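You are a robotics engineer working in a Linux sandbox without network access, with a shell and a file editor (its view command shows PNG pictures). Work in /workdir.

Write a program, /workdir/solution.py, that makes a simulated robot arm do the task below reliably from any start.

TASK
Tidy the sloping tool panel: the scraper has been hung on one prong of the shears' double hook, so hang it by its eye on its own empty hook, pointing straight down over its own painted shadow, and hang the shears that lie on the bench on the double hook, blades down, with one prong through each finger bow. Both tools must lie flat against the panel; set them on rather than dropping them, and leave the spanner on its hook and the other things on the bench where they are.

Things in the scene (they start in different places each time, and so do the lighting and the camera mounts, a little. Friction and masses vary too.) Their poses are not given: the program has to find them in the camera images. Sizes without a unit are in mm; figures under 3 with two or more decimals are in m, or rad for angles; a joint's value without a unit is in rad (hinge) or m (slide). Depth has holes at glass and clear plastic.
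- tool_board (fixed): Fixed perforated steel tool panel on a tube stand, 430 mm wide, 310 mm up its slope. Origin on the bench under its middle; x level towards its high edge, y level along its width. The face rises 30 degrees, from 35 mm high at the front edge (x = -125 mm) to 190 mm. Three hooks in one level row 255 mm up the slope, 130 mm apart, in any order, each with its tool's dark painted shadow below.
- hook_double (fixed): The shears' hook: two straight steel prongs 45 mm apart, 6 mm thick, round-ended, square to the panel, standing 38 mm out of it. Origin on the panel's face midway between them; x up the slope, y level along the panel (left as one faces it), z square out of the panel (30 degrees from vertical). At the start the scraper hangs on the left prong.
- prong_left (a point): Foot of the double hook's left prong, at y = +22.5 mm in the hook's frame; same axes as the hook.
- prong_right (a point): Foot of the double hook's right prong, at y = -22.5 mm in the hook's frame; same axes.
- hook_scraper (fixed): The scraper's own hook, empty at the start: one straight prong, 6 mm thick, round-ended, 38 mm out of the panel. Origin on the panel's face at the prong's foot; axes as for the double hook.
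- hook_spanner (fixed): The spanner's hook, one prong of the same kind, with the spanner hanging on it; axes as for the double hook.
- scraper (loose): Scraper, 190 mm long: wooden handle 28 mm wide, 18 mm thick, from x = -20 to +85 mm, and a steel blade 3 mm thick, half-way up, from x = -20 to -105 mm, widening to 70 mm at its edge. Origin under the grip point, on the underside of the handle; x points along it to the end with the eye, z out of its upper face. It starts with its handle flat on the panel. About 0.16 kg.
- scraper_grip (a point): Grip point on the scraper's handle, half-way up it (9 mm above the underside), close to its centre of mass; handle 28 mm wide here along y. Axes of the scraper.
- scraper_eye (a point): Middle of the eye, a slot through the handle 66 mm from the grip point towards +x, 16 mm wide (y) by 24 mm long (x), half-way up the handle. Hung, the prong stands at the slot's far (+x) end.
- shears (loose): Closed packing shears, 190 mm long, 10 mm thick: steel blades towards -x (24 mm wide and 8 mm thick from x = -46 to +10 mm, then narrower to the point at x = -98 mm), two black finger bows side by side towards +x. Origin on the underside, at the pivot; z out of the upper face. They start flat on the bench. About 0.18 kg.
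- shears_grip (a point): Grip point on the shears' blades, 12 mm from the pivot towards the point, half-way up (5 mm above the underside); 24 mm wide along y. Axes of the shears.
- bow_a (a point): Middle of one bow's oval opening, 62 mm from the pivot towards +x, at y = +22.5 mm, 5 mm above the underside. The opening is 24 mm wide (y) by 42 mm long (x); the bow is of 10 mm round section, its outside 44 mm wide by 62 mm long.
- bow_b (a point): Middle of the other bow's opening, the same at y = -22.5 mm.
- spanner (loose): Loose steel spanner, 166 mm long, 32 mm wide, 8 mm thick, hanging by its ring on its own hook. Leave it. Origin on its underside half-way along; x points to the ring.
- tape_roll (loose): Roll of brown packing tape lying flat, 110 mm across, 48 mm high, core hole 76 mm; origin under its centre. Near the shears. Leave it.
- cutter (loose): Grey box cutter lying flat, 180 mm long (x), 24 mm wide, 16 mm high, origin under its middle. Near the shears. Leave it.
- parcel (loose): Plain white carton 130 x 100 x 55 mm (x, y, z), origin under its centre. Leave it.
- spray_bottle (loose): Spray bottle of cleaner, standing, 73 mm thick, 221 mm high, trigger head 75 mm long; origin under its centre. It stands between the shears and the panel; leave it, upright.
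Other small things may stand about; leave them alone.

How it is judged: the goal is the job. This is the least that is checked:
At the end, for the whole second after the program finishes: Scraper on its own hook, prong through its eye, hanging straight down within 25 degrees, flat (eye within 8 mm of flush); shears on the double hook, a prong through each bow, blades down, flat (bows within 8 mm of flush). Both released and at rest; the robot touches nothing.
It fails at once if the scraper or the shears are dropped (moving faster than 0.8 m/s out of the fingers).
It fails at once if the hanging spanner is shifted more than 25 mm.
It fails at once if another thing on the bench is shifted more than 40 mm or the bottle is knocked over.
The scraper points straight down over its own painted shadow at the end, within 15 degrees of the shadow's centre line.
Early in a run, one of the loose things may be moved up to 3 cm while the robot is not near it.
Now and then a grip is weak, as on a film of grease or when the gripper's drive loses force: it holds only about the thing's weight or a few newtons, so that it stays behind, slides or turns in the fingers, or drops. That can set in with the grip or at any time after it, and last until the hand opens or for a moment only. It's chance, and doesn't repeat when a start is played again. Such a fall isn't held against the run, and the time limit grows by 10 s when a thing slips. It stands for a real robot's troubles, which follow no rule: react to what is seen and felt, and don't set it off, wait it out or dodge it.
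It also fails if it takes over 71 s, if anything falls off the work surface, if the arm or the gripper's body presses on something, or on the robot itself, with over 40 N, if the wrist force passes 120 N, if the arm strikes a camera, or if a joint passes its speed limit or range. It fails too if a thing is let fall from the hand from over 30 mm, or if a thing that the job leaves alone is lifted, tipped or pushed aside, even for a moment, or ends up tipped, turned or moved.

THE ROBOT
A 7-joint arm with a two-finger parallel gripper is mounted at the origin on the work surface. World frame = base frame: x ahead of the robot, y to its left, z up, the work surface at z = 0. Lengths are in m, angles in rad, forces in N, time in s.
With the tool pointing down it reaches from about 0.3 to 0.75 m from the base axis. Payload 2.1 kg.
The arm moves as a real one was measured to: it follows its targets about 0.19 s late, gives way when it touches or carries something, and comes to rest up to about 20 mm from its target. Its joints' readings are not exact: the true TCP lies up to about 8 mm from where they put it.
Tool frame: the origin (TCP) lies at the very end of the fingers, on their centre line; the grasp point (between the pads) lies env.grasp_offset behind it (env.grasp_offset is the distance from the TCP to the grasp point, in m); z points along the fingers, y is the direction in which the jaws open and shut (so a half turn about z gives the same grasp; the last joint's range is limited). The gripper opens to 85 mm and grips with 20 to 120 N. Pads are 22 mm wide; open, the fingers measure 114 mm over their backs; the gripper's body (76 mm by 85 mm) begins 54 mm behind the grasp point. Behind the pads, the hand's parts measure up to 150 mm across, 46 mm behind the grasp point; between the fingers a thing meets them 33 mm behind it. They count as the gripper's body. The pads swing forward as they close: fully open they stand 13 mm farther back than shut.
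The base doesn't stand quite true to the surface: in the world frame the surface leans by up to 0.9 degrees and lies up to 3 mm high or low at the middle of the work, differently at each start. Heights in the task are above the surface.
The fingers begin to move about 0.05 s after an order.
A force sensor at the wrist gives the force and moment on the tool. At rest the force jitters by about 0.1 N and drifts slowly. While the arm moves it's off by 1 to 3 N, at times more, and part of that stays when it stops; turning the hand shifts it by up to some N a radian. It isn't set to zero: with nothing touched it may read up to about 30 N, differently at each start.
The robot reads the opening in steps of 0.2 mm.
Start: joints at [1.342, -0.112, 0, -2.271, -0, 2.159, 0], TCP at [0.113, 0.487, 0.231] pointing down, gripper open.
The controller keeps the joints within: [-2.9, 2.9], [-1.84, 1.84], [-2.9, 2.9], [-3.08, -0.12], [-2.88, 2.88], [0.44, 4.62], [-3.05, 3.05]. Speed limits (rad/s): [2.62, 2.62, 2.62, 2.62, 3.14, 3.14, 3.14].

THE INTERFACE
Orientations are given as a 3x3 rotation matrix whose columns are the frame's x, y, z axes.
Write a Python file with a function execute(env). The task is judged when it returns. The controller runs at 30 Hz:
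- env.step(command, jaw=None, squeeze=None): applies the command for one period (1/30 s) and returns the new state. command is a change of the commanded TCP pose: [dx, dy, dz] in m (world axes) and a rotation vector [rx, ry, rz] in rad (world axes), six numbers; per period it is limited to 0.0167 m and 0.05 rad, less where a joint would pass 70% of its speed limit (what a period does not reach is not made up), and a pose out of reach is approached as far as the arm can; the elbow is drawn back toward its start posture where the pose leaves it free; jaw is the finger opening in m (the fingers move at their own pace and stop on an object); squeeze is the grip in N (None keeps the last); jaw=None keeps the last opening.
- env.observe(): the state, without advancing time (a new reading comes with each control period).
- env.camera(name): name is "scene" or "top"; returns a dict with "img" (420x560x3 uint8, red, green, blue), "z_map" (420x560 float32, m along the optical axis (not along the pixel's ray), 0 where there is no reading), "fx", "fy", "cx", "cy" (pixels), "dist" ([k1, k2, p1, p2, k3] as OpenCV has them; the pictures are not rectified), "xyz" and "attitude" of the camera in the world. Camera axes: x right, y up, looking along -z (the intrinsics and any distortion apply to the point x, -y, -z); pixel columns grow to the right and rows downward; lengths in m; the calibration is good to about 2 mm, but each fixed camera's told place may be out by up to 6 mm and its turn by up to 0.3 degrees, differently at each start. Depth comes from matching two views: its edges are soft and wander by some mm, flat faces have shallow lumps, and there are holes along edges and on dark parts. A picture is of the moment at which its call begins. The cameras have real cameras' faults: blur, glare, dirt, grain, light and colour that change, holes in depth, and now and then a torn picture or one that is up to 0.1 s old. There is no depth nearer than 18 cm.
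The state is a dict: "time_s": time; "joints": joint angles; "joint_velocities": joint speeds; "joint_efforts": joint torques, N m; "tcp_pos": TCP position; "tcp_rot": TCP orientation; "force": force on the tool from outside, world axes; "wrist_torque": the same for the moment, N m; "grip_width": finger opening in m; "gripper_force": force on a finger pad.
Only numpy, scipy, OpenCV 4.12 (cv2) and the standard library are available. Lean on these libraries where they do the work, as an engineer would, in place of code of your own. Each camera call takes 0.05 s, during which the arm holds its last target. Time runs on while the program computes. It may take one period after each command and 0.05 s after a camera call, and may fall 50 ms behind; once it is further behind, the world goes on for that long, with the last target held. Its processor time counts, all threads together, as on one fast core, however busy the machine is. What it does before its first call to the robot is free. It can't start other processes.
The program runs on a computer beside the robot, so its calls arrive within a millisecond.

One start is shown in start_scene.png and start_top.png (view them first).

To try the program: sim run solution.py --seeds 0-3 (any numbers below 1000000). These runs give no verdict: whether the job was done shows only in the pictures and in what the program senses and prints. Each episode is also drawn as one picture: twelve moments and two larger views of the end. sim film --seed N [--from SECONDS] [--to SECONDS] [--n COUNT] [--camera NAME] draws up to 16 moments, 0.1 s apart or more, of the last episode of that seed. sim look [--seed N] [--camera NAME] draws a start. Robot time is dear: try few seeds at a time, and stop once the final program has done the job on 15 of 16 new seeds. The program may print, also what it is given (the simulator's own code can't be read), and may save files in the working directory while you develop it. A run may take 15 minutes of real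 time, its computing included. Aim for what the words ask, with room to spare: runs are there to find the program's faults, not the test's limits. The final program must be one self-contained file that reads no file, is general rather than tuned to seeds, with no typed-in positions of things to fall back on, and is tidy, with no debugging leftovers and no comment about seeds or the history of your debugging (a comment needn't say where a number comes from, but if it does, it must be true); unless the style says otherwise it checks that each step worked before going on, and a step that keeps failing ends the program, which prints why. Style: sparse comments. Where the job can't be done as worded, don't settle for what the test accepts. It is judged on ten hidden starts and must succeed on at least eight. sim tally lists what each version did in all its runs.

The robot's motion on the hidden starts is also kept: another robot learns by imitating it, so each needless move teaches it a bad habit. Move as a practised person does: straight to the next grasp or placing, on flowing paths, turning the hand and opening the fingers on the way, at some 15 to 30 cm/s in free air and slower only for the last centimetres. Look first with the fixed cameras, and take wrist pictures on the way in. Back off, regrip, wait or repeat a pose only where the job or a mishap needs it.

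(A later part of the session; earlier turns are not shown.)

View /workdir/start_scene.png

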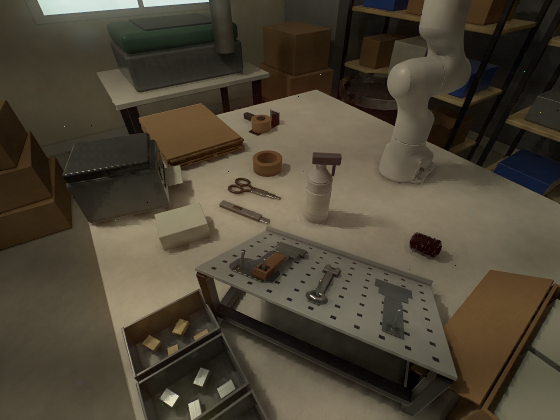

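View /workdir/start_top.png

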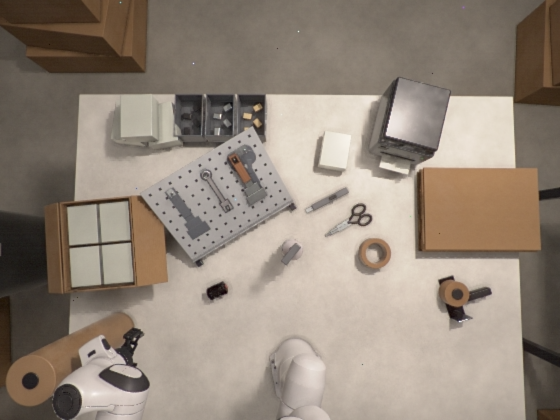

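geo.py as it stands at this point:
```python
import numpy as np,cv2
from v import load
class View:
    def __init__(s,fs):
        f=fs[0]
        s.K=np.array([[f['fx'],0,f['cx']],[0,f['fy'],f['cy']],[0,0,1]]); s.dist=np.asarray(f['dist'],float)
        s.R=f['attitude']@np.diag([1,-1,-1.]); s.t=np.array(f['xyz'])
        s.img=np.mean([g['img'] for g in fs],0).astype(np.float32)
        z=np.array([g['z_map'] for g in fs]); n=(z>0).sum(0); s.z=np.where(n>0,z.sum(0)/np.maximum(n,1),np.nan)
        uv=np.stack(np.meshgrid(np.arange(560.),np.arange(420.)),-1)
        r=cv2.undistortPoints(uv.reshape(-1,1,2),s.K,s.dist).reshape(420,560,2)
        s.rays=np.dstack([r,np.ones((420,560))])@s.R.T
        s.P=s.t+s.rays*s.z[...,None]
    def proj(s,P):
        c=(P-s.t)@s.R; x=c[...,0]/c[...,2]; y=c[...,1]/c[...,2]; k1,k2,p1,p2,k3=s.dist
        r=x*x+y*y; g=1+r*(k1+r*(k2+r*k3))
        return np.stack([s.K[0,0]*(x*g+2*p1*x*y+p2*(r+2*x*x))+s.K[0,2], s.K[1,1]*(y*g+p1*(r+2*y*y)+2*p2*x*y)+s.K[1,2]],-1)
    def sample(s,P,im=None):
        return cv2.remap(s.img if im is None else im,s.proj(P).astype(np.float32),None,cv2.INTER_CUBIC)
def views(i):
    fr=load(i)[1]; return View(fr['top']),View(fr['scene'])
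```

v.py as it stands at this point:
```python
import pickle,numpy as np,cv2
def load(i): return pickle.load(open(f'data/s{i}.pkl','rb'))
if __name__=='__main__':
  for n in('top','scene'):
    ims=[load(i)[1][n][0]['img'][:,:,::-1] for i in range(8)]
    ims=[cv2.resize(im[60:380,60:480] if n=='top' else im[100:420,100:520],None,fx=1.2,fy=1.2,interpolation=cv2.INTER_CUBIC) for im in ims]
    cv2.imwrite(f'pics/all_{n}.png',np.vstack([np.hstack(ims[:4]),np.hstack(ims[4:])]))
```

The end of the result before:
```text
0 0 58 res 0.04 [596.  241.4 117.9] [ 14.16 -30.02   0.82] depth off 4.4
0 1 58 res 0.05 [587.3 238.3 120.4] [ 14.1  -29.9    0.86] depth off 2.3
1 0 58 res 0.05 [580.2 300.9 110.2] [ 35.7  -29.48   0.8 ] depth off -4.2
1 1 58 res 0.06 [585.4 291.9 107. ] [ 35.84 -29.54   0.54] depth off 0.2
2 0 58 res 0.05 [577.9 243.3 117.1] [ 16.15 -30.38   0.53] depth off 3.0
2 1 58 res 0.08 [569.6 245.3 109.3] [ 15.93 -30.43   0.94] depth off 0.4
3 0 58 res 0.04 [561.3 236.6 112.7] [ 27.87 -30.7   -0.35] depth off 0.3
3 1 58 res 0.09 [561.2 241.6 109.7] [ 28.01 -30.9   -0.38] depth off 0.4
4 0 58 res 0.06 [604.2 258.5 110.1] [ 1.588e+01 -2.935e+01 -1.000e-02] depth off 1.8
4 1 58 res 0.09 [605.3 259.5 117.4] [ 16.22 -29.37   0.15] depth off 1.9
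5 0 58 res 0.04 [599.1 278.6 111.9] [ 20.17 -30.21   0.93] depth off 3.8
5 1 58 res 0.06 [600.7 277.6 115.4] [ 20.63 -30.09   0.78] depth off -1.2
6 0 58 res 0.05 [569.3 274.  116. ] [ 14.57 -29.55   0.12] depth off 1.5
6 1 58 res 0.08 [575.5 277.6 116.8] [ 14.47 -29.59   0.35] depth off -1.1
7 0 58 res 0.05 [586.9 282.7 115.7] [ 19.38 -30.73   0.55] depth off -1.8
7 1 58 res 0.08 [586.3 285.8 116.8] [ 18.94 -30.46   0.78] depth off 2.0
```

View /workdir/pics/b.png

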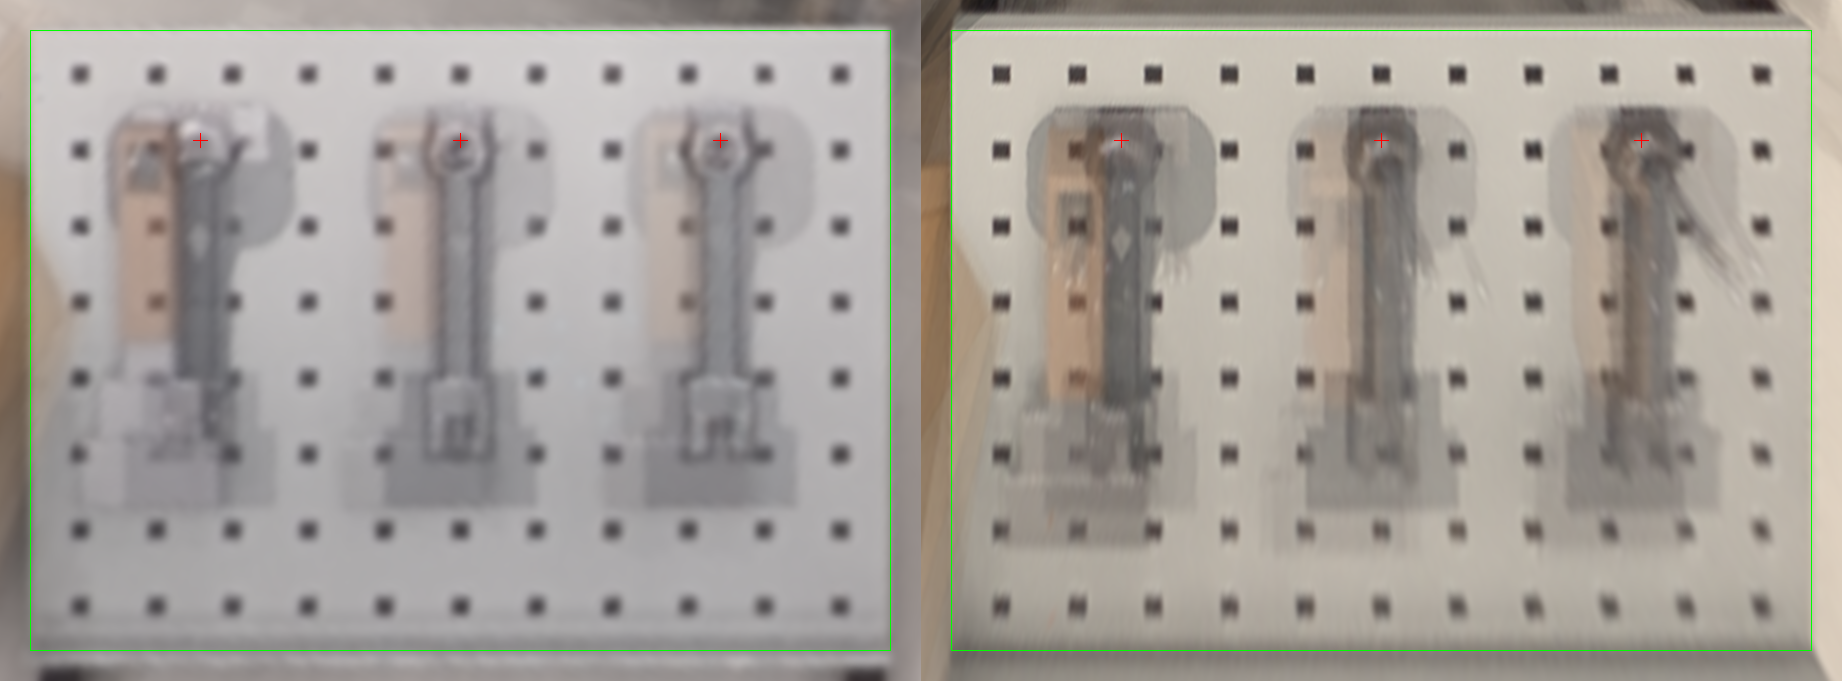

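```bash
cd /workdir; cat > t3.py <<'E'
from geo import *
out=[]
for i in range(8):
    fr=load(i)[1]
    print(i,[[round(float(np.abs(fr[n][k]['img'].astype(float)-fr[n][k+1]['img']).mean()),1) for k in(0,1)] for n in fr],[round(float(np.median(np.abs(fr[n][0]['z_map']-fr[n][1]['z_map']))*1e3),1) for n in fr])
    r=[]
    for v in views(i):
        a,b=np.meshgrid(np.arange(.64,.28,-.0008),np.arange(-.03,-.42,-.0008),indexing='ij')
        z=np.nanmedian(v.P[...,2][(abs(v.P[...,0]-.4)<.1)&(abs(v.P[...,1]+.2)<.1)])
        im=v.sample(np.dstack([a,b,a*0+z+.005])); r.append(np.uint8(np.clip(im*190/np.median(im),0,255))[...,::-1])
    out.append(np.vstack(r))
cv2.imwrite('pics/b.png',np.vstack([np.hstack(out[:4]),np.hstack(out[4:])]))
E
python3 t3.py
```

View /workdir/pics/b.png

```text
0 [[0.2, 0.2], [10.3, 11.1]] [3.9, 3.0]
1 [[0.3, 0.3], [2.1, 2.6]] [4.3, 2.7]
2 [[3.7, 3.7], [1.7, 1.7]] [4.1, 3.0]
3 [[1.0, 1.0], [2.0, 2.0]] [4.0, 3.0]
4 [[3.7, 3.7], [4.2, 4.6]] [4.1, 3.0]
5 [[0.2, 0.2], [7.0, 7.2]] [4.1, 2.9]
6 [[4.6, 4.5], [3.3, 3.3]] [4.0, 2.9]
7 [[0.6, 0.6], [1.3, 1.9]] [3.9, 2.8]
```

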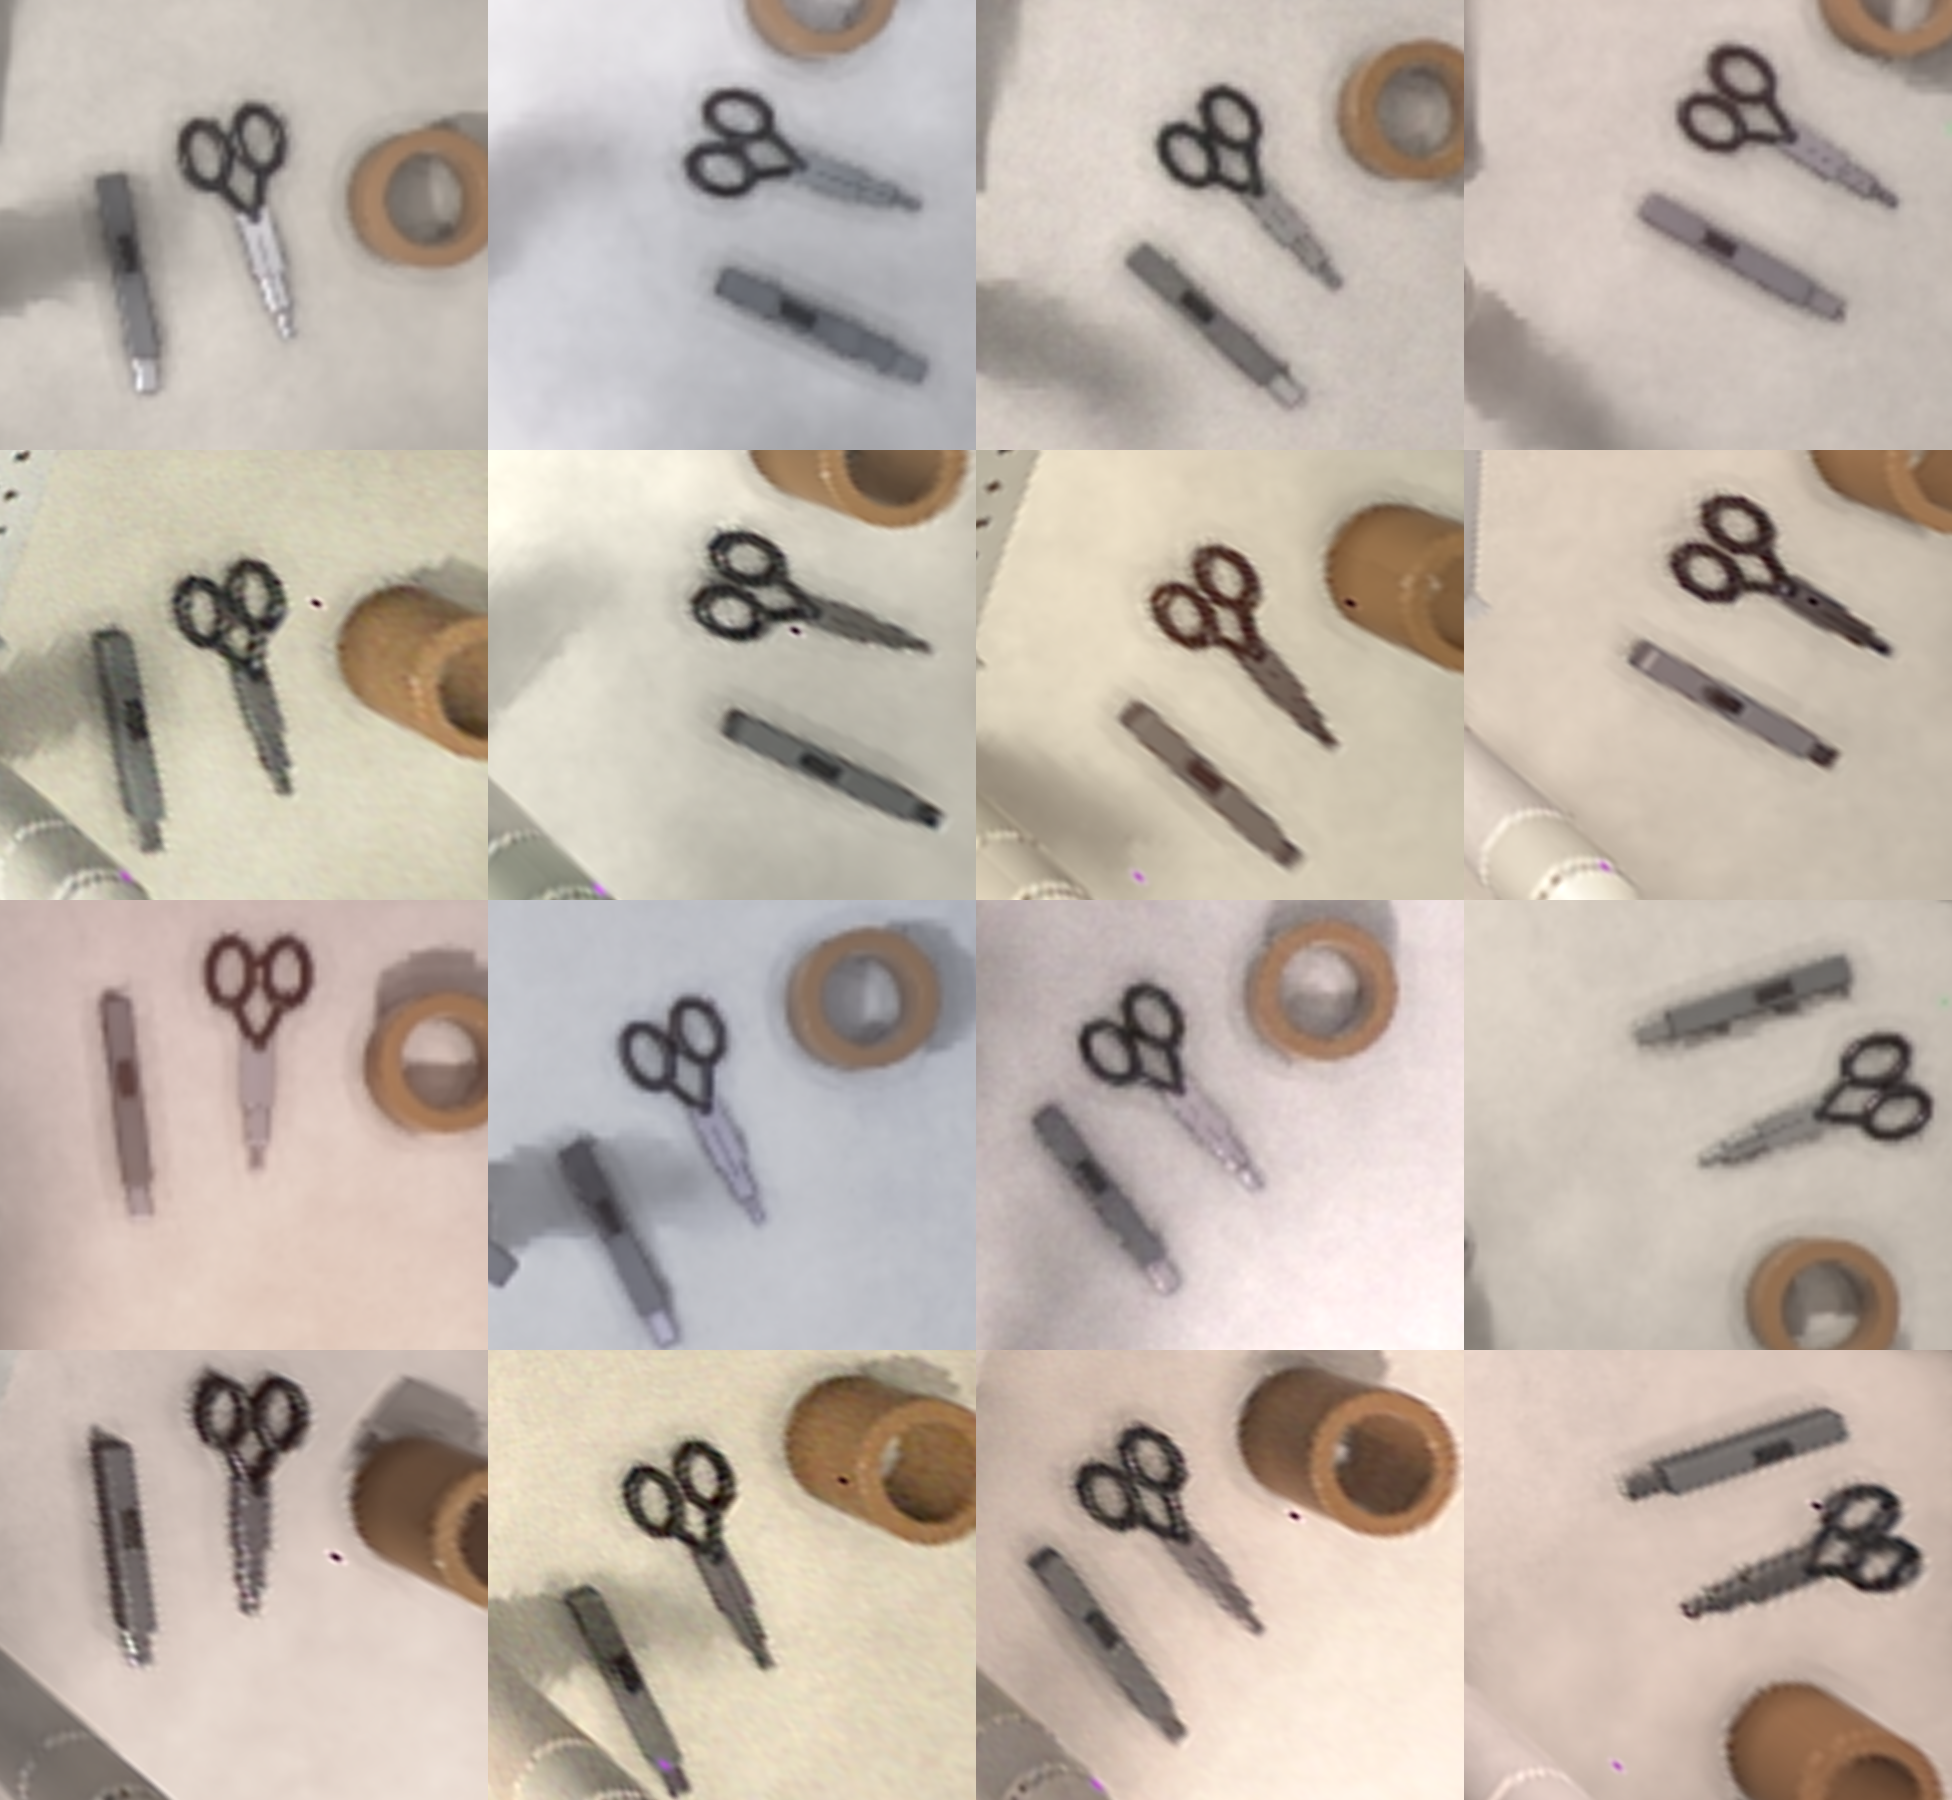

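```bash
cd /workdir; cat > part1.py <<'E'
"""Move the scraper to its own hook, then hang the shears on the double hook.

The panel's hole grid ties both cameras to the panel. Each tool is measured again while it is
held over its hook, so the arm's own error drops out, and heights are found by touch.
Poses are 4x4 matrices. A tool's frame lies at its grip point, half-way through its thickness.
"""
from collections import deque

import cv2
import numpy as np
from scipy import ndimage
from scipy.interpolate import BSpline
from scipy.optimize import least_squares, minimize
from scipy.spatial.transform import Rotation

cv2.setNumThreads(1)

DT = 1 / 30
SLOPE = np.radians(30)
PANEL_HALF = np.array([0.155, 0.215])
PANEL_HEIGHT = 0.1125
HOLE_PITCH, HOLE_ROWS, HOLE_COLS = 0.038, 8, 11
HOOK_X, HOOK_YS = 0.100, (-0.130, 0.0, 0.130)
PRONG_LENGTH, PRONG_Y = 0.038, 0.0225
REACH = (0.25, 0.80)


class Failure(Exception):
    pass


def pose(xyz=(0, 0, 0), rotvec=(0, 0, 0)):
    """One pose, or a stack of them if either argument is a stack."""
    xyz, rotvec = np.broadcast_arrays(np.asarray(xyz, float), np.asarray(rotvec, float))
    T = np.zeros(xyz.shape[:-1] + (4, 4))
    T[..., :3, :3] = Rotation.from_rotvec(rotvec.copy()).as_matrix()
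    T[..., :3, 3] = xyz
    T[..., 3, 3] = 1
    return T


def apply(T, points):
    return np.asarray(points) @ np.swapaxes(T[..., :3, :3], -1, -2) + (
        T[..., None, :3, 3] if T.ndim > 2 else T[:3, 3])


def turn(a, b):
    """Rotation vector, in world axes, from pose a to pose b."""
    return Rotation.from_matrix(b[:3, :3] @ a[:3, :3].T).as_rotvec()


def shifted(T, offset):
    return pose(offset) @ T


def unit(v):
    return v / np.linalg.norm(v, axis=-1, keepdims=True)


def grid(*axes):
    return np.stack(np.meshgrid(*axes, indexing="ij"), -1)


def span(half, step):
    n = round(half / step)
    return np.arange(-n, n + 1) * step


inv, norm = np.linalg.inv, np.linalg.norm
PANEL_TO_BENCH = inv(pose([0, 0, PANEL_HEIGHT], [0, -SLOPE, 0]))


class Camera:
    def __init__(self, name, shot):
        self.name = name
        self.focal = np.array([shot["fx"], shot["fy"]])
        self.centre = np.array([shot["cx"], shot["cy"]])
        self.dist = np.asarray(shot["dist"], float)
        self.T = pose(shot["xyz"])
        self.T[:3, :3] = shot["attitude"] @ np.diag([1, -1, -1])
        self.depth_scale = 1.0
        self.balance = np.ones(3, np.float32)
        rows, cols = shot["z_map"].shape
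        pixels = grid(np.arange(0., rows, 2), np.arange(0., cols, 2))[..., ::-1].reshape(-1, 1, 2)
        K = np.eye(3)
        K[[0, 1], [0, 1]], K[:2, 2] = self.focal, self.centre
        rays = cv2.undistortPoints(pixels, K, self.dist).reshape(-1, 2)
        self.rays = np.c_[rays, np.ones(len(rays))]

    def take(self, shots):
        if len(shots) == 3:
            a, b, c = (s["img"] for s in shots)
            img = np.maximum(np.minimum(a, b), np.minimum(np.maximum(a, b), c))
        else:
            img = shots[-1]["img"]
        self.img = img.astype(np.float32)
        self.depths = [s["z_map"] for s in shots]
        self.maps = {}

    def feature(self, kind):
        if kind not in self.maps:
            r, g, b = cv2.split(cv2.GaussianBlur(self.img, (0, 0), 0.7) * self.balance)
            grey = (r + g + b) / 3
            if kind == "dark":
                self.maps[kind] = -np.log(grey + 0.1)
            else:
                self.maps[kind] = 1.5 * (r - b) / (grey + 0.3)
        return self.maps[kind]

    def cloud(self):
        z = np.array([d[::2, ::2].ravel() for d in self.depths])
        ok = (z > 0).all(0)
        return apply(self.T, self.rays[ok] * (z.mean(0)[ok, None] * self.depth_scale))

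    def project(self, points, T=None):
        c = apply(inv(self.T if T is None else T), points)
        x, y = c[..., 0] / c[..., 2], c[..., 1] / c[..., 2]
        k1, k2, p1, p2, k3 = self.dist
        r = x * x + y * y
        g = 1 + r * (k1 + r * (k2 + r * k3))
        return np.stack([x * g + 2 * p1 * x * y + p2 * (r + 2 * x * x),
                         y * g + 2 * p2 * x * y + p1 * (r + 2 * y * y)], -1) * self.focal + self.centre

    def sample(self, image, points):
        return cv2.remap(image, self.project(points).astype(np.float32), None, cv2.INTER_LINEAR,
                         borderMode=cv2.BORDER_REPLICATE)

    def rectify(self, kind, T, xs, ys):
        return self.sample(self.feature(kind), apply(T, grid(xs, ys, [0.0])[:, :, 0]))


def rough_panel(cloud):
    """The largest face within reach that slopes as the panel does."""
    r = norm(cloud[:, :2], axis=1)
    pts = cloud[(r > REACH[0]) & (r < REACH[1] + 0.1) & (cloud[:, 0] > 0)
                & (cloud[:, 2] > 0.04) & (cloud[:, 2] < 0.19)]
    yaws = np.radians(np.arange(-90, 91, 2))
    normals = np.c_[-np.sin(SLOPE) * np.cos(yaws), -np.sin(SLOPE) * np.sin(yaws),
                    np.full(len(yaws), np.cos(SLOPE))]
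    bins = ((pts[::2] @ normals.T + 1) / 0.008).astype(int)
    votes = np.array([np.bincount(b, minlength=250) for b in bins.T])
    i, k = np.unravel_index(votes.argmax(), votes.shape)
    n, d = normals[i], (k + 0.5) * 0.008 - 1
    for _ in range(5):
        face = pts[abs(pts @ n - d) < 0.007]
        face = face[norm(face - np.median(face, 0), axis=1) < 0.25]
        n = np.linalg.eigh(np.cov(face.T))[1][:, 0]
        n *= np.sign(n[2])
        d = n @ face.mean(0)
    T = pose(face.mean(0))
    y = unit(np.cross(n, [0, 0, 1]))
    T[:3, :3] = np.c_[np.cross(y, n), y, n]
    return T


def hole_map(cam, T, xs, ys):
    dark = cam.rectify("dark", T, xs, ys)
    return cv2.GaussianBlur(dark, (0, 0), 1.2) - cv2.GaussianBlur(dark, (0, 0), 4)


def match_holes(cam, T, half, angles):
    """Shift and turn the panel in its plane so that the whole hole grid matches."""
    res = 0.002
    n = round(HOLE_PITCH / res)
    template = np.zeros((HOLE_ROWS * n, HOLE_COLS * n), np.float32)
    template[n // 2::n, n // 2::n] = 1
    template = cv2.GaussianBlur(template, (0, 0), 1.5)
    template -= template.mean()
    xs, ys = (span(h + half, res) for h in PANEL_HALF)
    holes = np.clip(hole_map(cam, T, xs, ys), -0.1, 0.1)
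    found = []
    for a in angles:
        M = cv2.getRotationMatrix2D((len(ys) // 2, len(xs) // 2), -np.degrees(a), 1)
        _, score, _, (j, i) = cv2.minMaxLoc(cv2.matchTemplate(
            cv2.warpAffine(holes, M, holes.shape[::-1]), template, cv2.TM_CCORR))
        centre = [xs[i] + (HOLE_ROWS * n - 1) * res / 2, ys[j] + (HOLE_COLS * n - 1) * res / 2, 0]
        found.append((score, T @ pose(rotvec=[0, 0, a]) @ pose(centre)))
    return max(found, key=lambda f: f[0])[1]


def measure_holes(cam, T):
    """Panel coordinates and pixels of the holes that no tool or painted shadow covers."""
    res = 0.002
    xs, ys = (span(h + 0.01, res) for h in PANEL_HALF)
    holes = hole_map(cam, T, xs, ys)
    window = grid(np.arange(-5, 6), np.arange(-5, 6))
    model, seen = [], []
    for x, y in grid(np.arange(HOLE_ROWS) - (HOLE_ROWS - 1) / 2,
                     np.arange(HOLE_COLS) - (HOLE_COLS - 1) / 2).reshape(-1, 2) * HOLE_PITCH:
        if abs(x) < 0.12 and min(abs(y - h) for h in HOOK_YS) < 0.03:
            continue
        i, j = abs(xs - x).argmin(), abs(ys - y).argmin()
        patch = holes[i - 5:i + 6, j - 5:j + 6]
        if patch.max() > 0.03:
            w = np.maximum(patch - 0.4 * patch.max(), 0)
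            dx, dy = res * np.tensordot(w, window) / w.sum()
            model.append([x, y, 0])
            seen.append([xs[i] + dx, ys[j] + dy, 0])
    if len(model) < 25:
        raise Failure(f"the {cam.name} camera shows too few of the panel's holes")
    return np.array(model), cam.project(apply(T, seen))


def register(cams):
    """Find the panel, and correct both cameras so that they agree on it and on the bench."""
    clouds = [cam.cloud() for cam in cams]
    panel = match_holes(cams[0], rough_panel(clouds[0]), 0.08, np.radians(span(3, 1.5)))
    data = []
    for cam, cloud in zip(cams, clouds):
        T = match_holes(cam, panel, 0.03, np.radians(span(1, 1)))
        for _ in range(2):
            model, pixels = measure_holes(cam, T)
            fit = least_squares(lambda p: (cam.project(apply(T @ pose(p[:3], p[3:]), model)) - pixels).ravel(),
                                np.zeros(6), loss="cauchy", f_scale=0.3, x_scale="jac", ftol=1e-3)
            T = T @ pose(fit.x[:3], fit.x[3:])
        if np.median(abs(fit.fun)) > 0.4:
            raise Failure(f"the panel's holes do not fit in the {cam.name} camera")
        on_panel, on_bench = apply(inv(T), cloud), apply(inv(T @ PANEL_TO_BENCH), cloud)
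        face = cloud[(abs(on_panel) < [0.13, 0.2, 0.008]).all(1)]
        bench = cloud[(abs(on_bench[:, 2]) < 0.015) & (norm(cloud[:, :2], axis=1) < REACH[1])
                      & (cloud[:, 0] > 0.15)]
        data.append((model, pixels, *(apply(inv(cam.T), p[::max(1, len(p) // 400)]) for p in (face, bench))))

    camera_sigma = np.array([0.0035] * 3 + [0.0025] * 3 + [0.003, 0.005])

    def corrected(cam, c):
        return cam.T @ pose(c[:3], c[3:6]), 1 + c[6], 1 + c[7]

    def residuals(p):
        T = panel @ pose(p[:3], p[3:6])
        errors = []
        for cam, c, (model, pixels, face, bench) in zip(cams, p[6:].reshape(2, -1), data):
            C, zoom, scale = corrected(cam, c)
            stretch = np.array([scale / zoom, scale / zoom, scale])
            errors += [((cam.project(apply(T, model), C) - cam.centre) * zoom + cam.centre - pixels).ravel() / 0.15,
                       apply(inv(T) @ C, face * stretch)[:, 2] / 0.005,
                       apply(inv(T @ PANEL_TO_BENCH) @ C, bench * stretch)[:, 2] / 0.005]
        errors = np.concatenate(errors)
        bench = inv(T @ PANEL_TO_BENCH)
        return np.r_[errors / (1 + errors ** 2) ** 0.25, p[6:] / np.tile(camera_sigma, 2),
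                     apply(bench, [0.5, 0, 0])[2] / 0.0025]

    p = least_squares(residuals, np.zeros(22), x_scale="jac", ftol=1e-4, max_nfev=12).x
    panel = panel @ pose(p[:3], p[3:6])
    for cam, c in zip(cams, p[6:].reshape(2, -1)):
        cam.T, zoom, cam.depth_scale = corrected(cam, c)
        cam.focal = cam.focal * zoom
        cam.rays[:, :2] /= zoom
        face = apply(panel, grid(span(0.13, 0.01), span(0.2, 0.01), [0.0])[:, :, 0])
        cam.balance = 1 / np.median(cam.sample(cam.img, face), axis=(0, 1))
        cam.maps = {}
    register.p = p
    return panel
E
cat > t4.py <<'E'
from part1 import *
from v import load
import time
np.set_printoptions(suppress=True,linewidth=200,precision=2)
def setup(fr):
    cams=[Camera(n,fr[n][0]) for n in('top','scene')]
    for c in cams: c.take(fr[c.name])
    return cams,register(cams)
if __name__=='__main__':
  for i in range(8):
    fr=load(i)[1]; t=time.process_time()
    cams,P=setup(fr)
    print(i,round(time.process_time()-t,2),P[:3,3]*1e3,Rotation.from_matrix(P[:3,:3]).as_euler('ZYX',degrees=True),register.p[6:14]*1e3,register.p[14:]*1e3)
E
OPENBLAS_NUM_THREADS=1 python3 t4.py
```

```text
0 0.15 [591.14 240.58 117.45] [ 14.14 -30.01   0.77] [ 2.17  2.71  1.16 -1.86 -1.13  0.03 -0.46  2.89] [-0.86  4.77  0.05 -0.2  -1.34  1.27 -1.62  4.92]
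1 0.14 [583.44 295.47 110.51] [ 35.76 -29.49   0.63] [ 3.05 -1.52 -0.31  1.49  2.05  0.26 -0.34 -3.67] [ 3.03 -0.98 -3.04  0.69  1.26 -0.6  -0.92 -0.7 ]
2 0.14 [572.44 244.3  114.77] [ 16.06 -30.39   0.72] [ 0.69  3.    2.74 -2.29 -1.62 -0.03 -0.34  1.84] [-1.8  -2.07 -5.    2.18 -1.64  1.3   0.68  0.9 ]
3 0.14 [560.83 239.56 112.81] [ 27.95 -30.8   -0.39] [-1.92  0.21  0.8   0.04 -0.89 -1.33 -0.12 -0.34] [-1.33 -2.88 -0.8   0.99  0.71  0.61  0.28 -0.07]
4 0.14 [604.17 260.34 112.58] [ 16.04 -29.41   0.1 ] [ 0.15 -0.36 -1.45  0.48 -1.61 -3.33 -0.71  0.66] [ 0.31  3.31  2.98 -0.1   2.32  2.74  0.75  6.81]
5 0.13 [599.01 278.37 114.96] [ 20.42 -30.16   0.81] [-0.45 -1.31 -1.27 -0.27  0.77 -3.5  -1.6   1.53] [ 0.74 -0.9   0.6  -1.39  2.58  2.43  0.99 -3.91]
6 0.15 [573.1  276.95 114.4 ] [ 14.52 -29.6    0.22] [ 0.02 -2.33  1.41  1.14 -2.39  0.28  0.45  1.85] [ 1.92  1.    3.    1.24 -0.51  1.15 -0.05 -4.54]
7 0.14 [586.67 284.35 116.67] [ 19.17 -30.58   0.63] [-0.51 -1.48  0.24 -1.91 -1.13  2.93 -0.81 -2.54] [ 0.89 -0.85  1.02 -0.61 -3.72  0.26 -0.98  6.13]
```

```bash
cd /workdir; python3 - <<'E'
s=open('part1.py').read()
a=s.index("    camera_sigma = np.array"); 
s=s[:a]+'''    camera_sigma = np.tile([0.0035] * 3 + [0.0025] * 3 + [0.005], 2)

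    def residuals(p):
        T = panel @ pose(p[:3], p[3:6])
        to_bench = inv(T @ PANEL_TO_BENCH)
        errors = []
        for cam, c, (model, pixels, face, bench) in zip(cams, p[6:].reshape(2, -1), data):
            C = cam.T @ pose(c[:3], c[3:6])
            errors += [(cam.project(apply(T, model), C) - pixels).ravel() / 0.15,
                       apply(inv(T) @ C, face * (1 + c[6]))[:, 2] / 0.005,
                       apply(to_bench @ C, bench * (1 + c[6]))[:, 2] / 0.005]
        errors = np.concatenate(errors)
        return np.r_[errors / (1 + errors ** 2) ** 0.25, p[6:] / camera_sigma,
                     apply(to_bench, [np.mean(REACH), 0, 0])[2] / 0.0025]

    p = least_squares(residuals, np.zeros(20), x_scale="jac", ftol=1e-4, max_nfev=12).x
    panel = panel @ pose(p[:3], p[3:6])
    face = apply(panel, grid(span(0.13, 0.01), span(0.2, 0.01), [0.0])[:, :, 0])
    for cam, c in zip(cams, p[6:].reshape(2, -1)):
        cam.T, cam.depth_scale = cam.T @ pose(c[:3], c[3:6]), 1 + c[6]
        cam.balance = 1 / np.median(cam.sample(cam.img, face), axis=(0, 1))
        cam.maps = {}
    return panel


def identify_hooks(cams, panel):
    """The double hook has the wooden handle on it; the scraper's has the wide painted blade."""
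    def level(kind, xs, ys):
        return np.mean([np.median(cam.rectify(kind, panel @ pose([0, 0, z]), xs, ys))
                        for cam, z in zip(cams, lift)])

    lift = (0.018, 0.018)
    wood = [max(level("wood", 0.04 + span(0.024, 0.004), y + PRONG_Y + d + span(0.008, 0.004))
                for d in span(0.02, 0.01)) for y in HOOK_YS]
    double = HOOK_YS[int(np.argmax(wood))]
    lift = (0, 0)
    xs = -0.071 + span(0.007, 0.002)
    paint = {y: level("dark", xs, y + span(0.03, 0.004)) for y in HOOK_YS if y != double}
    own = max(paint, key=paint.get)
    identify_hooks.d = wood, paint
    return panel @ pose([HOOK_X, own, 0]), panel @ pose([HOOK_X, double, 0])


def segment(a, b, step=0.005):
    """Points along a straight edge, with their tangents."""
    a, b = np.array(a, float), np.array(b, float)
    n = max(2, round(norm(b - a) / step))
    return a + (np.arange(n)[:, None] + 0.5) / n * (b - a), np.tile(unit(b - a), (n, 1))


def blade_edges(steps):
    """Points just inside and just outside a flat blade given as (x from, x to, half width)."""
    edge = np.vstack([segment([x0, s * w, 0], [x1, s * w, 0])[0] for x0, x1, w in steps for s in (1, -1)])
    out = np.sign(edge) * [0, 0.004, 0]
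    return edge - out, edge + out


class Scraper:
    name, feature = "scraper", "wood"
    half, width, ends = 0.009, 0.028, (-0.105, 0.085)
    eye_x, eye_half, prongs = 0.066, np.array([0.012, 0.008]), (0.0,)
    blade = blade_edges([(-0.046, -0.070, 0.026), (-0.074, -0.105, 0.035)])

    def outline(self, viewpoint):
        """Points just inside and just outside the handle's silhouette."""
        size = np.array([0.0525, self.width / 2, self.half])
        centre, axes = np.array([0.0325, 0, 0]), np.eye(3)
        inner, outer = [], []
        for k in range(3):
            i, j = (k + 1) % 3, (k + 2) % 3
            for a, b in ((axes[i] * s, axes[j] * t) for s in (1, -1) for t in (1, -1)):
                mid = centre + (a + b) * size
                view = viewpoint - mid
                if (view @ a) * (view @ b) <= 0:
                    points, _ = segment(mid - axes[k] * size, mid + axes[k] * size, 0.005 if k == 0 else 0.003)
                    out = unit(np.cross(axes[k], view))
                    out *= 0.003 * np.sign(out @ (a + b))
                    inner.append(points - out)
                    outer.append(points + out)
        return np.vstack(inner), np.vstack(outer)


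class Shears:
    name, feature = "shears", "dark"
    half, width, ends = 0.005, 0.024, (-0.086, 0.105)
    eye_x, eye_half, prongs = 0.074, np.array([0.021, 0.012]), (PRONG_Y, -PRONG_Y)
    blade = blade_edges([(0.015, -0.034, 0.012), (-0.036, -0.060, 0.009), (-0.062, -0.082, 0.005)])

    def outline(self, viewpoint):
        """Points on the black bows and shanks, and points just beside them."""
        a = np.linspace(0, 2 * np.pi, 26, endpoint=False)
        rx, ry = self.eye_half + self.half
        parts = [(np.c_[self.eye_x + rx * np.cos(a), y + ry * np.sin(a), 0 * a],
                  unit(np.c_[-rx * np.sin(a), ry * np.cos(a), 0 * a])) for y in self.prongs]
        parts += [segment([0.024, s * 0.005, 0], [0.046, s * 0.017, 0]) for s in (1, -1)]
        points, tangents = (np.vstack(p) for p in zip(*parts))
        view = unit(viewpoint - [self.eye_x, 0, 0])
        out = unit(np.cross(tangents, view))
        inner = np.r_[points + 0.0015 * out, points - 0.0015 * out]
        outer = np.r_[points + 0.0085 * out, points - 0.0085 * out]
        clear = norm(np.cross(outer[:, None] - points, view), axis=2).min(1) > 0.0065
        return inner[clear], outer[clear]


def scorer(cams, tool, T, held):
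    """A function that tells, per camera, how well poses near T match the tool's edges."""
    edges = []
    for cam in cams:
        inner, outer = tool.outline(apply(inv(T), cam.T[:3, 3]))
        keep = inner[:, 0] > (0.02 if held else -1)
        edges.append(np.r_[inner[keep], outer[keep]])

    def contrast(cam, kind, poses, points):
        inside, outside = np.split(cam.sample(cam.feature(kind), apply(poses, points)), 2, axis=1)
        return inside - outside

    def score(poses):
        scores = []
        for cam, points in zip(cams, edges):
            s = np.tanh(contrast(cam, tool.feature, poses, points) / 0.6).mean(1)
            if not held:
                steel = np.tanh(abs(contrast(cam, "dark", poses, np.vstack(tool.blade))) / 0.3).mean(1)
                s = s * (0.75 + 0.5 * steel)
            scores.append(s)
        return np.array(scores, float)

    return score


def refine(cams, tool, T, sigma, held=False):
    """Fit the tool's pose near T; sigma gives the freedom of each axis. Returns pose and scores."""
    score = scorer(cams, tool, T, held)
    scale = np.array([0.001] * 3 + [0.025] * 3)
    probes = np.r_[np.zeros((1, 6)), np.eye(6), -np.eye(6)] * 0.5
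    about = pose([0.6 * tool.eye_x, 0, 0])

    def poses(p):
        return T @ about @ pose(p[..., :3], p[..., 3:]) @ inv(about)

    def cost(u):
        p = (u + probes) * scale
        c = 0.004 * ((p / sigma) ** 2).sum(1) - score(poses(p)).mean(0)
        return 30 * c[0], 30 * (c[1:7] - c[7:])

    u = minimize(cost, np.zeros(6), jac=True, method="L-BFGS-B", options=dict(maxfun=25, maxls=4, ftol=1e-4)).x
    best = poses(u * scale)
    return best, score(best[None])[:, 0]


def search(cams, tool, plane, half):
    """The best match for the tool lying on a plane, within half of the plane's origin."""
    res = 0.003
    reach = round(0.062 / res)
    xs, ys = (span(h + reach * res, res) for h in half)
    plane = plane @ pose([0, 0, tool.half])
    middle = np.array([0.062 if tool.feature == "dark" else 0.0325, 0, 0])
    image = cams[0].rectify(tool.feature, plane, xs, ys)
    image = np.tanh((image - cv2.GaussianBlur(image, (0, 0), 4)) / 0.25)
    inner, outer = tool.outline(np.array([0.03, 0.001, 1.0]))
    bins = [(np.arange(-reach, reach + 2) - 0.5) * res] * 2
    yaws = np.radians(np.arange(0, 360, 10))
    matches = []
    for yaw in yaws:
        R = pose(rotvec=[0, 0, yaw])
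        a, b = (np.histogram2d(*apply(R, p - middle)[:, :2].T, bins)[0] for p in (inner, outer))
        matches.append(cv2.matchTemplate(image, cv2.GaussianBlur(np.float32(a - b), (0, 0), 0.8), cv2.TM_CCORR))
    matches = np.array(matches)
    found = []
    for _ in range(6):
        k, i, j = np.unravel_index(matches.argmax(), matches.shape)
        matches[np.arange(k - 4, k + 5) % len(yaws), max(i - 8, 0):i + 9, max(j - 8, 0):j + 9] = -np.inf
        T = plane @ pose([xs[i + reach], ys[j + reach], 0], [0, 0, yaws[k]]) @ pose(-middle)
        found.append(refine(cams, tool, T, LYING))
    search.d = [f[1].round(2) for f in found]
    return max(found, key=lambda f: f[1].sum())


LYING = np.array([0.01, 0.01, 0.003, 0.03, 0.03, 0.2])
'''
open('part1.py','w').write(s)
E
cat > draw.py <<'E'
import numpy as np,cv2
def overlay(S,cams,tool,T,half=45,k=4):
    out=[]
    for cam in cams:
        c=cam.project(S.apply(T,np.array([.03,0,0]))); h=half if cam.name=='top' else half*1.5; kk=k*half/h
        M=np.array([[kk,0,-(c[0]-h)*kk],[0,kk,-(c[1]-h)*kk]]); n=int(2*half*k)
        im=np.uint8(np.clip(cv2.warpAffine(cam.img*cam.balance*170,M,(n,n),flags=cv2.INTER_CUBIC),0,255))[...,::-1].copy()
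        a,b=tool.outline(S.apply(np.linalg.inv(T),cam.T[:3,3]))
        for pts,col in(((a+b)/2,(0,255,0)),((tool.blade[0]+tool.blade[1])/2,(0,255,255))):
            for p in cam.project(S.apply(T,pts)): cv2.circle(im,tuple(np.int32(np.round(M@[*p,1]))),1,col,-1)
        out.append(im)
    return np.vstack(out)
E
cat > t5.py <<'E'
from t4 import *
import part1 as S, draw
o=[];o2=[]
for i in range(8):
    cams,P=setup(load(i)[1]); own,dbl=identify_hooks(cams,P)
    print(i,np.array(identify_hooks.d[0]),identify_hooks.d[1])
    t=time.process_time(); B=P@PANEL_TO_BENCH; c=apply(inv(B),[.45,0,0]); pl=B@pose([c[0],c[1],0],[0,0,-np.arctan2(B[1,0],B[0,0])])
    T,s=search(cams,Shears(),pl,(.3,.65)); L=inv(pl)@T
    print('  shears',round(time.process_time()-t,2),T[:3,3]*1e3,L[2,3]*1e3,Rotation.from_matrix(L[:3,:3]).as_euler('ZYX',degrees=True),*search.d); o.append(draw.overlay(S,cams,Shears(),T,35,3.5))
    t=time.process_time();T,s=search(cams,Scraper(),P,PANEL_HALF); L=inv(dbl)@T
    print('  scraper',round(time.process_time()-t,2),L[:3,3]*1e3,Rotation.from_matrix(L[:3,:3]).as_euler('ZYX',degrees=True),*search.d); o2.append(draw.overlay(S,cams,Scraper(),T,35,3.5))
    print('  false',search(cams,Shears(),P,PANEL_HALF)[1],search(cams,Scraper(),pl,(.3,.65))[1])
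cv2.imwrite('pics/b.png',np.vstack([np.hstack(o),np.hstack(o2)]))
E
OPENBLAS_NUM_THREADS=1 python3 t5.py
```

View /workdir/pics/b.png

```text
0 [-0.02  0.04  0.55] {-0.13: np.float32(0.20929414), 0.0: np.float32(-0.13478908)}
  shears 0.1 [ 446.34 -239.08    3.59] 3.8816664696773087 [16.56 -0.28 -0.14] [0.55 0.79] [0.38 0.46] [0.18 0.21] [0.16 0.26] [0.19 0.28] [0.21 0.26]
  scraper 0.06 [-75.7   22.87   8.09] [-0.15 -1.5  -0.62] [0.3  0.82] [0.25 0.59] [0.14 0.72] [0.15 0.48] [0.19 0.81] [0.15 0.4 ]
  false [0.11 0.29] [ 0.27 -0.  ]
1 [0.   0.6  0.02] {-0.13: np.float32(-0.10658279), 0.13: np.float32(0.37604684)}
  shears 0.1 [ 504.95 -299.07    1.24] 3.687330695682027 [71.54 -0.64  0.2 ] [0.62 0.94] [0.39 0.51] [0.19 0.25] [0.21 0.28] [0.19 0.26] [0.21 0.3 ]
  scraper 0.07 [-75.57  23.     8.21] [-0.56 -1.51  0.15] [0.38 0.72] [0.32 0.56] [0.34 0.71] [0.19 0.38] [0.37 0.72] [0.32 0.56]
  false [0.12 0.21] [ 0.33 -0.  ]
2 [-0.01  0.65 -0.  ] {-0.13: np.float32(0.26781973), 0.13: np.float32(-0.119245395)}
  shears 0.08 [ 468.74 -264.45   -0.62] 3.863910023235077 [40.78 -0.46 -0.02] [0.72 0.92] [0.44 0.48] [0.22 0.24] [0.25 0.29] [0.23 0.23] [0.25 0.28]
  scraper 0.07 [-74.57  22.03   8.08] [ 0.35 -1.37 -0.79] [0.47 0.66] [0.36 0.55] [0.24 0.51] [0.2 0.4] [0.47 0.66] [0.21 0.28]
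  false [0.15 0.17] [0.37 0.01]
3 [0.56 0.02 0.  ] {0.0: np.float32(-0.0826162), 0.13: np.float32(0.31596953)}
  shears 0.08 [ 521.64 -299.99    2.09] 3.345343505120174 [58.25 -0.79  0.05] [0.66 1.  ] [0.4  0.53] [0.2  0.25] [0.22 0.3 ] [0.22 0.31] [0.2  0.26]
  scraper 0.08 [-75.46  22.17   7.86] [ 0.03 -1.02 -0.95] [0.38 0.55] [0.33 0.44] [0.38 0.55] [0.32 0.43] [0.33 0.49] [0.18 0.26]
  false [0.15 0.13] [0.3 0. ]
4 [ 0.02 -0.    0.51] {-0.13: np.float32(-0.14901343), 0.0: np.float32(0.27986747)}
  shears 0.09 [ 510.29 -234.28    5.64] 3.9231960626008457 [-0.73 -0.26 -0.71] [0.58 0.79] [0.39 0.47] [0.22 0.26] [0.22 0.28] [0.21 0.24] [0.19 0.19]
  scraper 0.07 [-75.8   22.51   7.94] [-0.04 -2.03  0.03] [0.39 0.72] [0.29 0.57] [0.19 0.7 ] [0.19 0.42] [0.23 0.7 ] [0.17 0.39]
  false [0.12 0.16] [0.18 0.09]
5 [0.59 0.   0.02] {0.0: np.float32(0.29072332), 0.13: np.float32(-0.11935893)}
  shears 0.09 [ 460.84 -213.21   -0.66] 3.1787701746583514 [27.13 -0.96 -0.36] [0.54 0.98] [0.39 0.54] [0.19 0.31] [0.18 0.26] [0.2  0.33] [0.2  0.29]
  scraper 0.06 [-75.39  21.88   7.86] [ 0.6  -1.04 -0.22] [0.37 0.72] [0.33 0.52] [0.21 0.24] [0.19 0.3 ] [0.37 0.73] [0.25 0.4 ]
  false [0.16 0.18] [ 0.28 -0.  ]
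6 [-0.  -0.   0.6] {-0.13: np.float32(0.3869419), 0.0: np.float32(-0.0657583)}
  shears 0.09 [ 480.3  -200.62    5.27] 3.108261075431206 [41.1  -0.91  0.08] [0.56 0.84] [0.42 0.48] [0.22 0.27] [0.23 0.28] [0.2  0.22] [0.22 0.25]
  scraper 0.07 [-75.73  22.54   8.45] [ 0.08 -1.57  1.18] [0.5  0.75] [0.33 0.61] [0.39 0.72] [0.2  0.45] [0.36 0.7 ] [0.18 0.4 ]
  false [0.12 0.2 ] [ 0.47 -0.01]
7 [-0.    0.    0.62] {-0.13: np.float32(-0.08225091), 0.0: np.float32(0.30682647)}
  shears 0.09 [ 459.12 -296.77   -0.44] 3.751155187822648 [-67.39  -0.6   -0.17] [0.69 0.84] [0.43 0.51] [0.25 0.26] [0.26 0.25] [0.25 0.25] [0.2  0.33]
  scraper 0.07 [-75.36  23.29   7.89] [-0.64 -1.29  1.37] [0.4  0.76] [0.33 0.62] [0.22 0.75] [0.21 0.4 ] [0.38 0.75] [0.19 0.38]
  false [0.15 0.16] [0.18 0.14]
```

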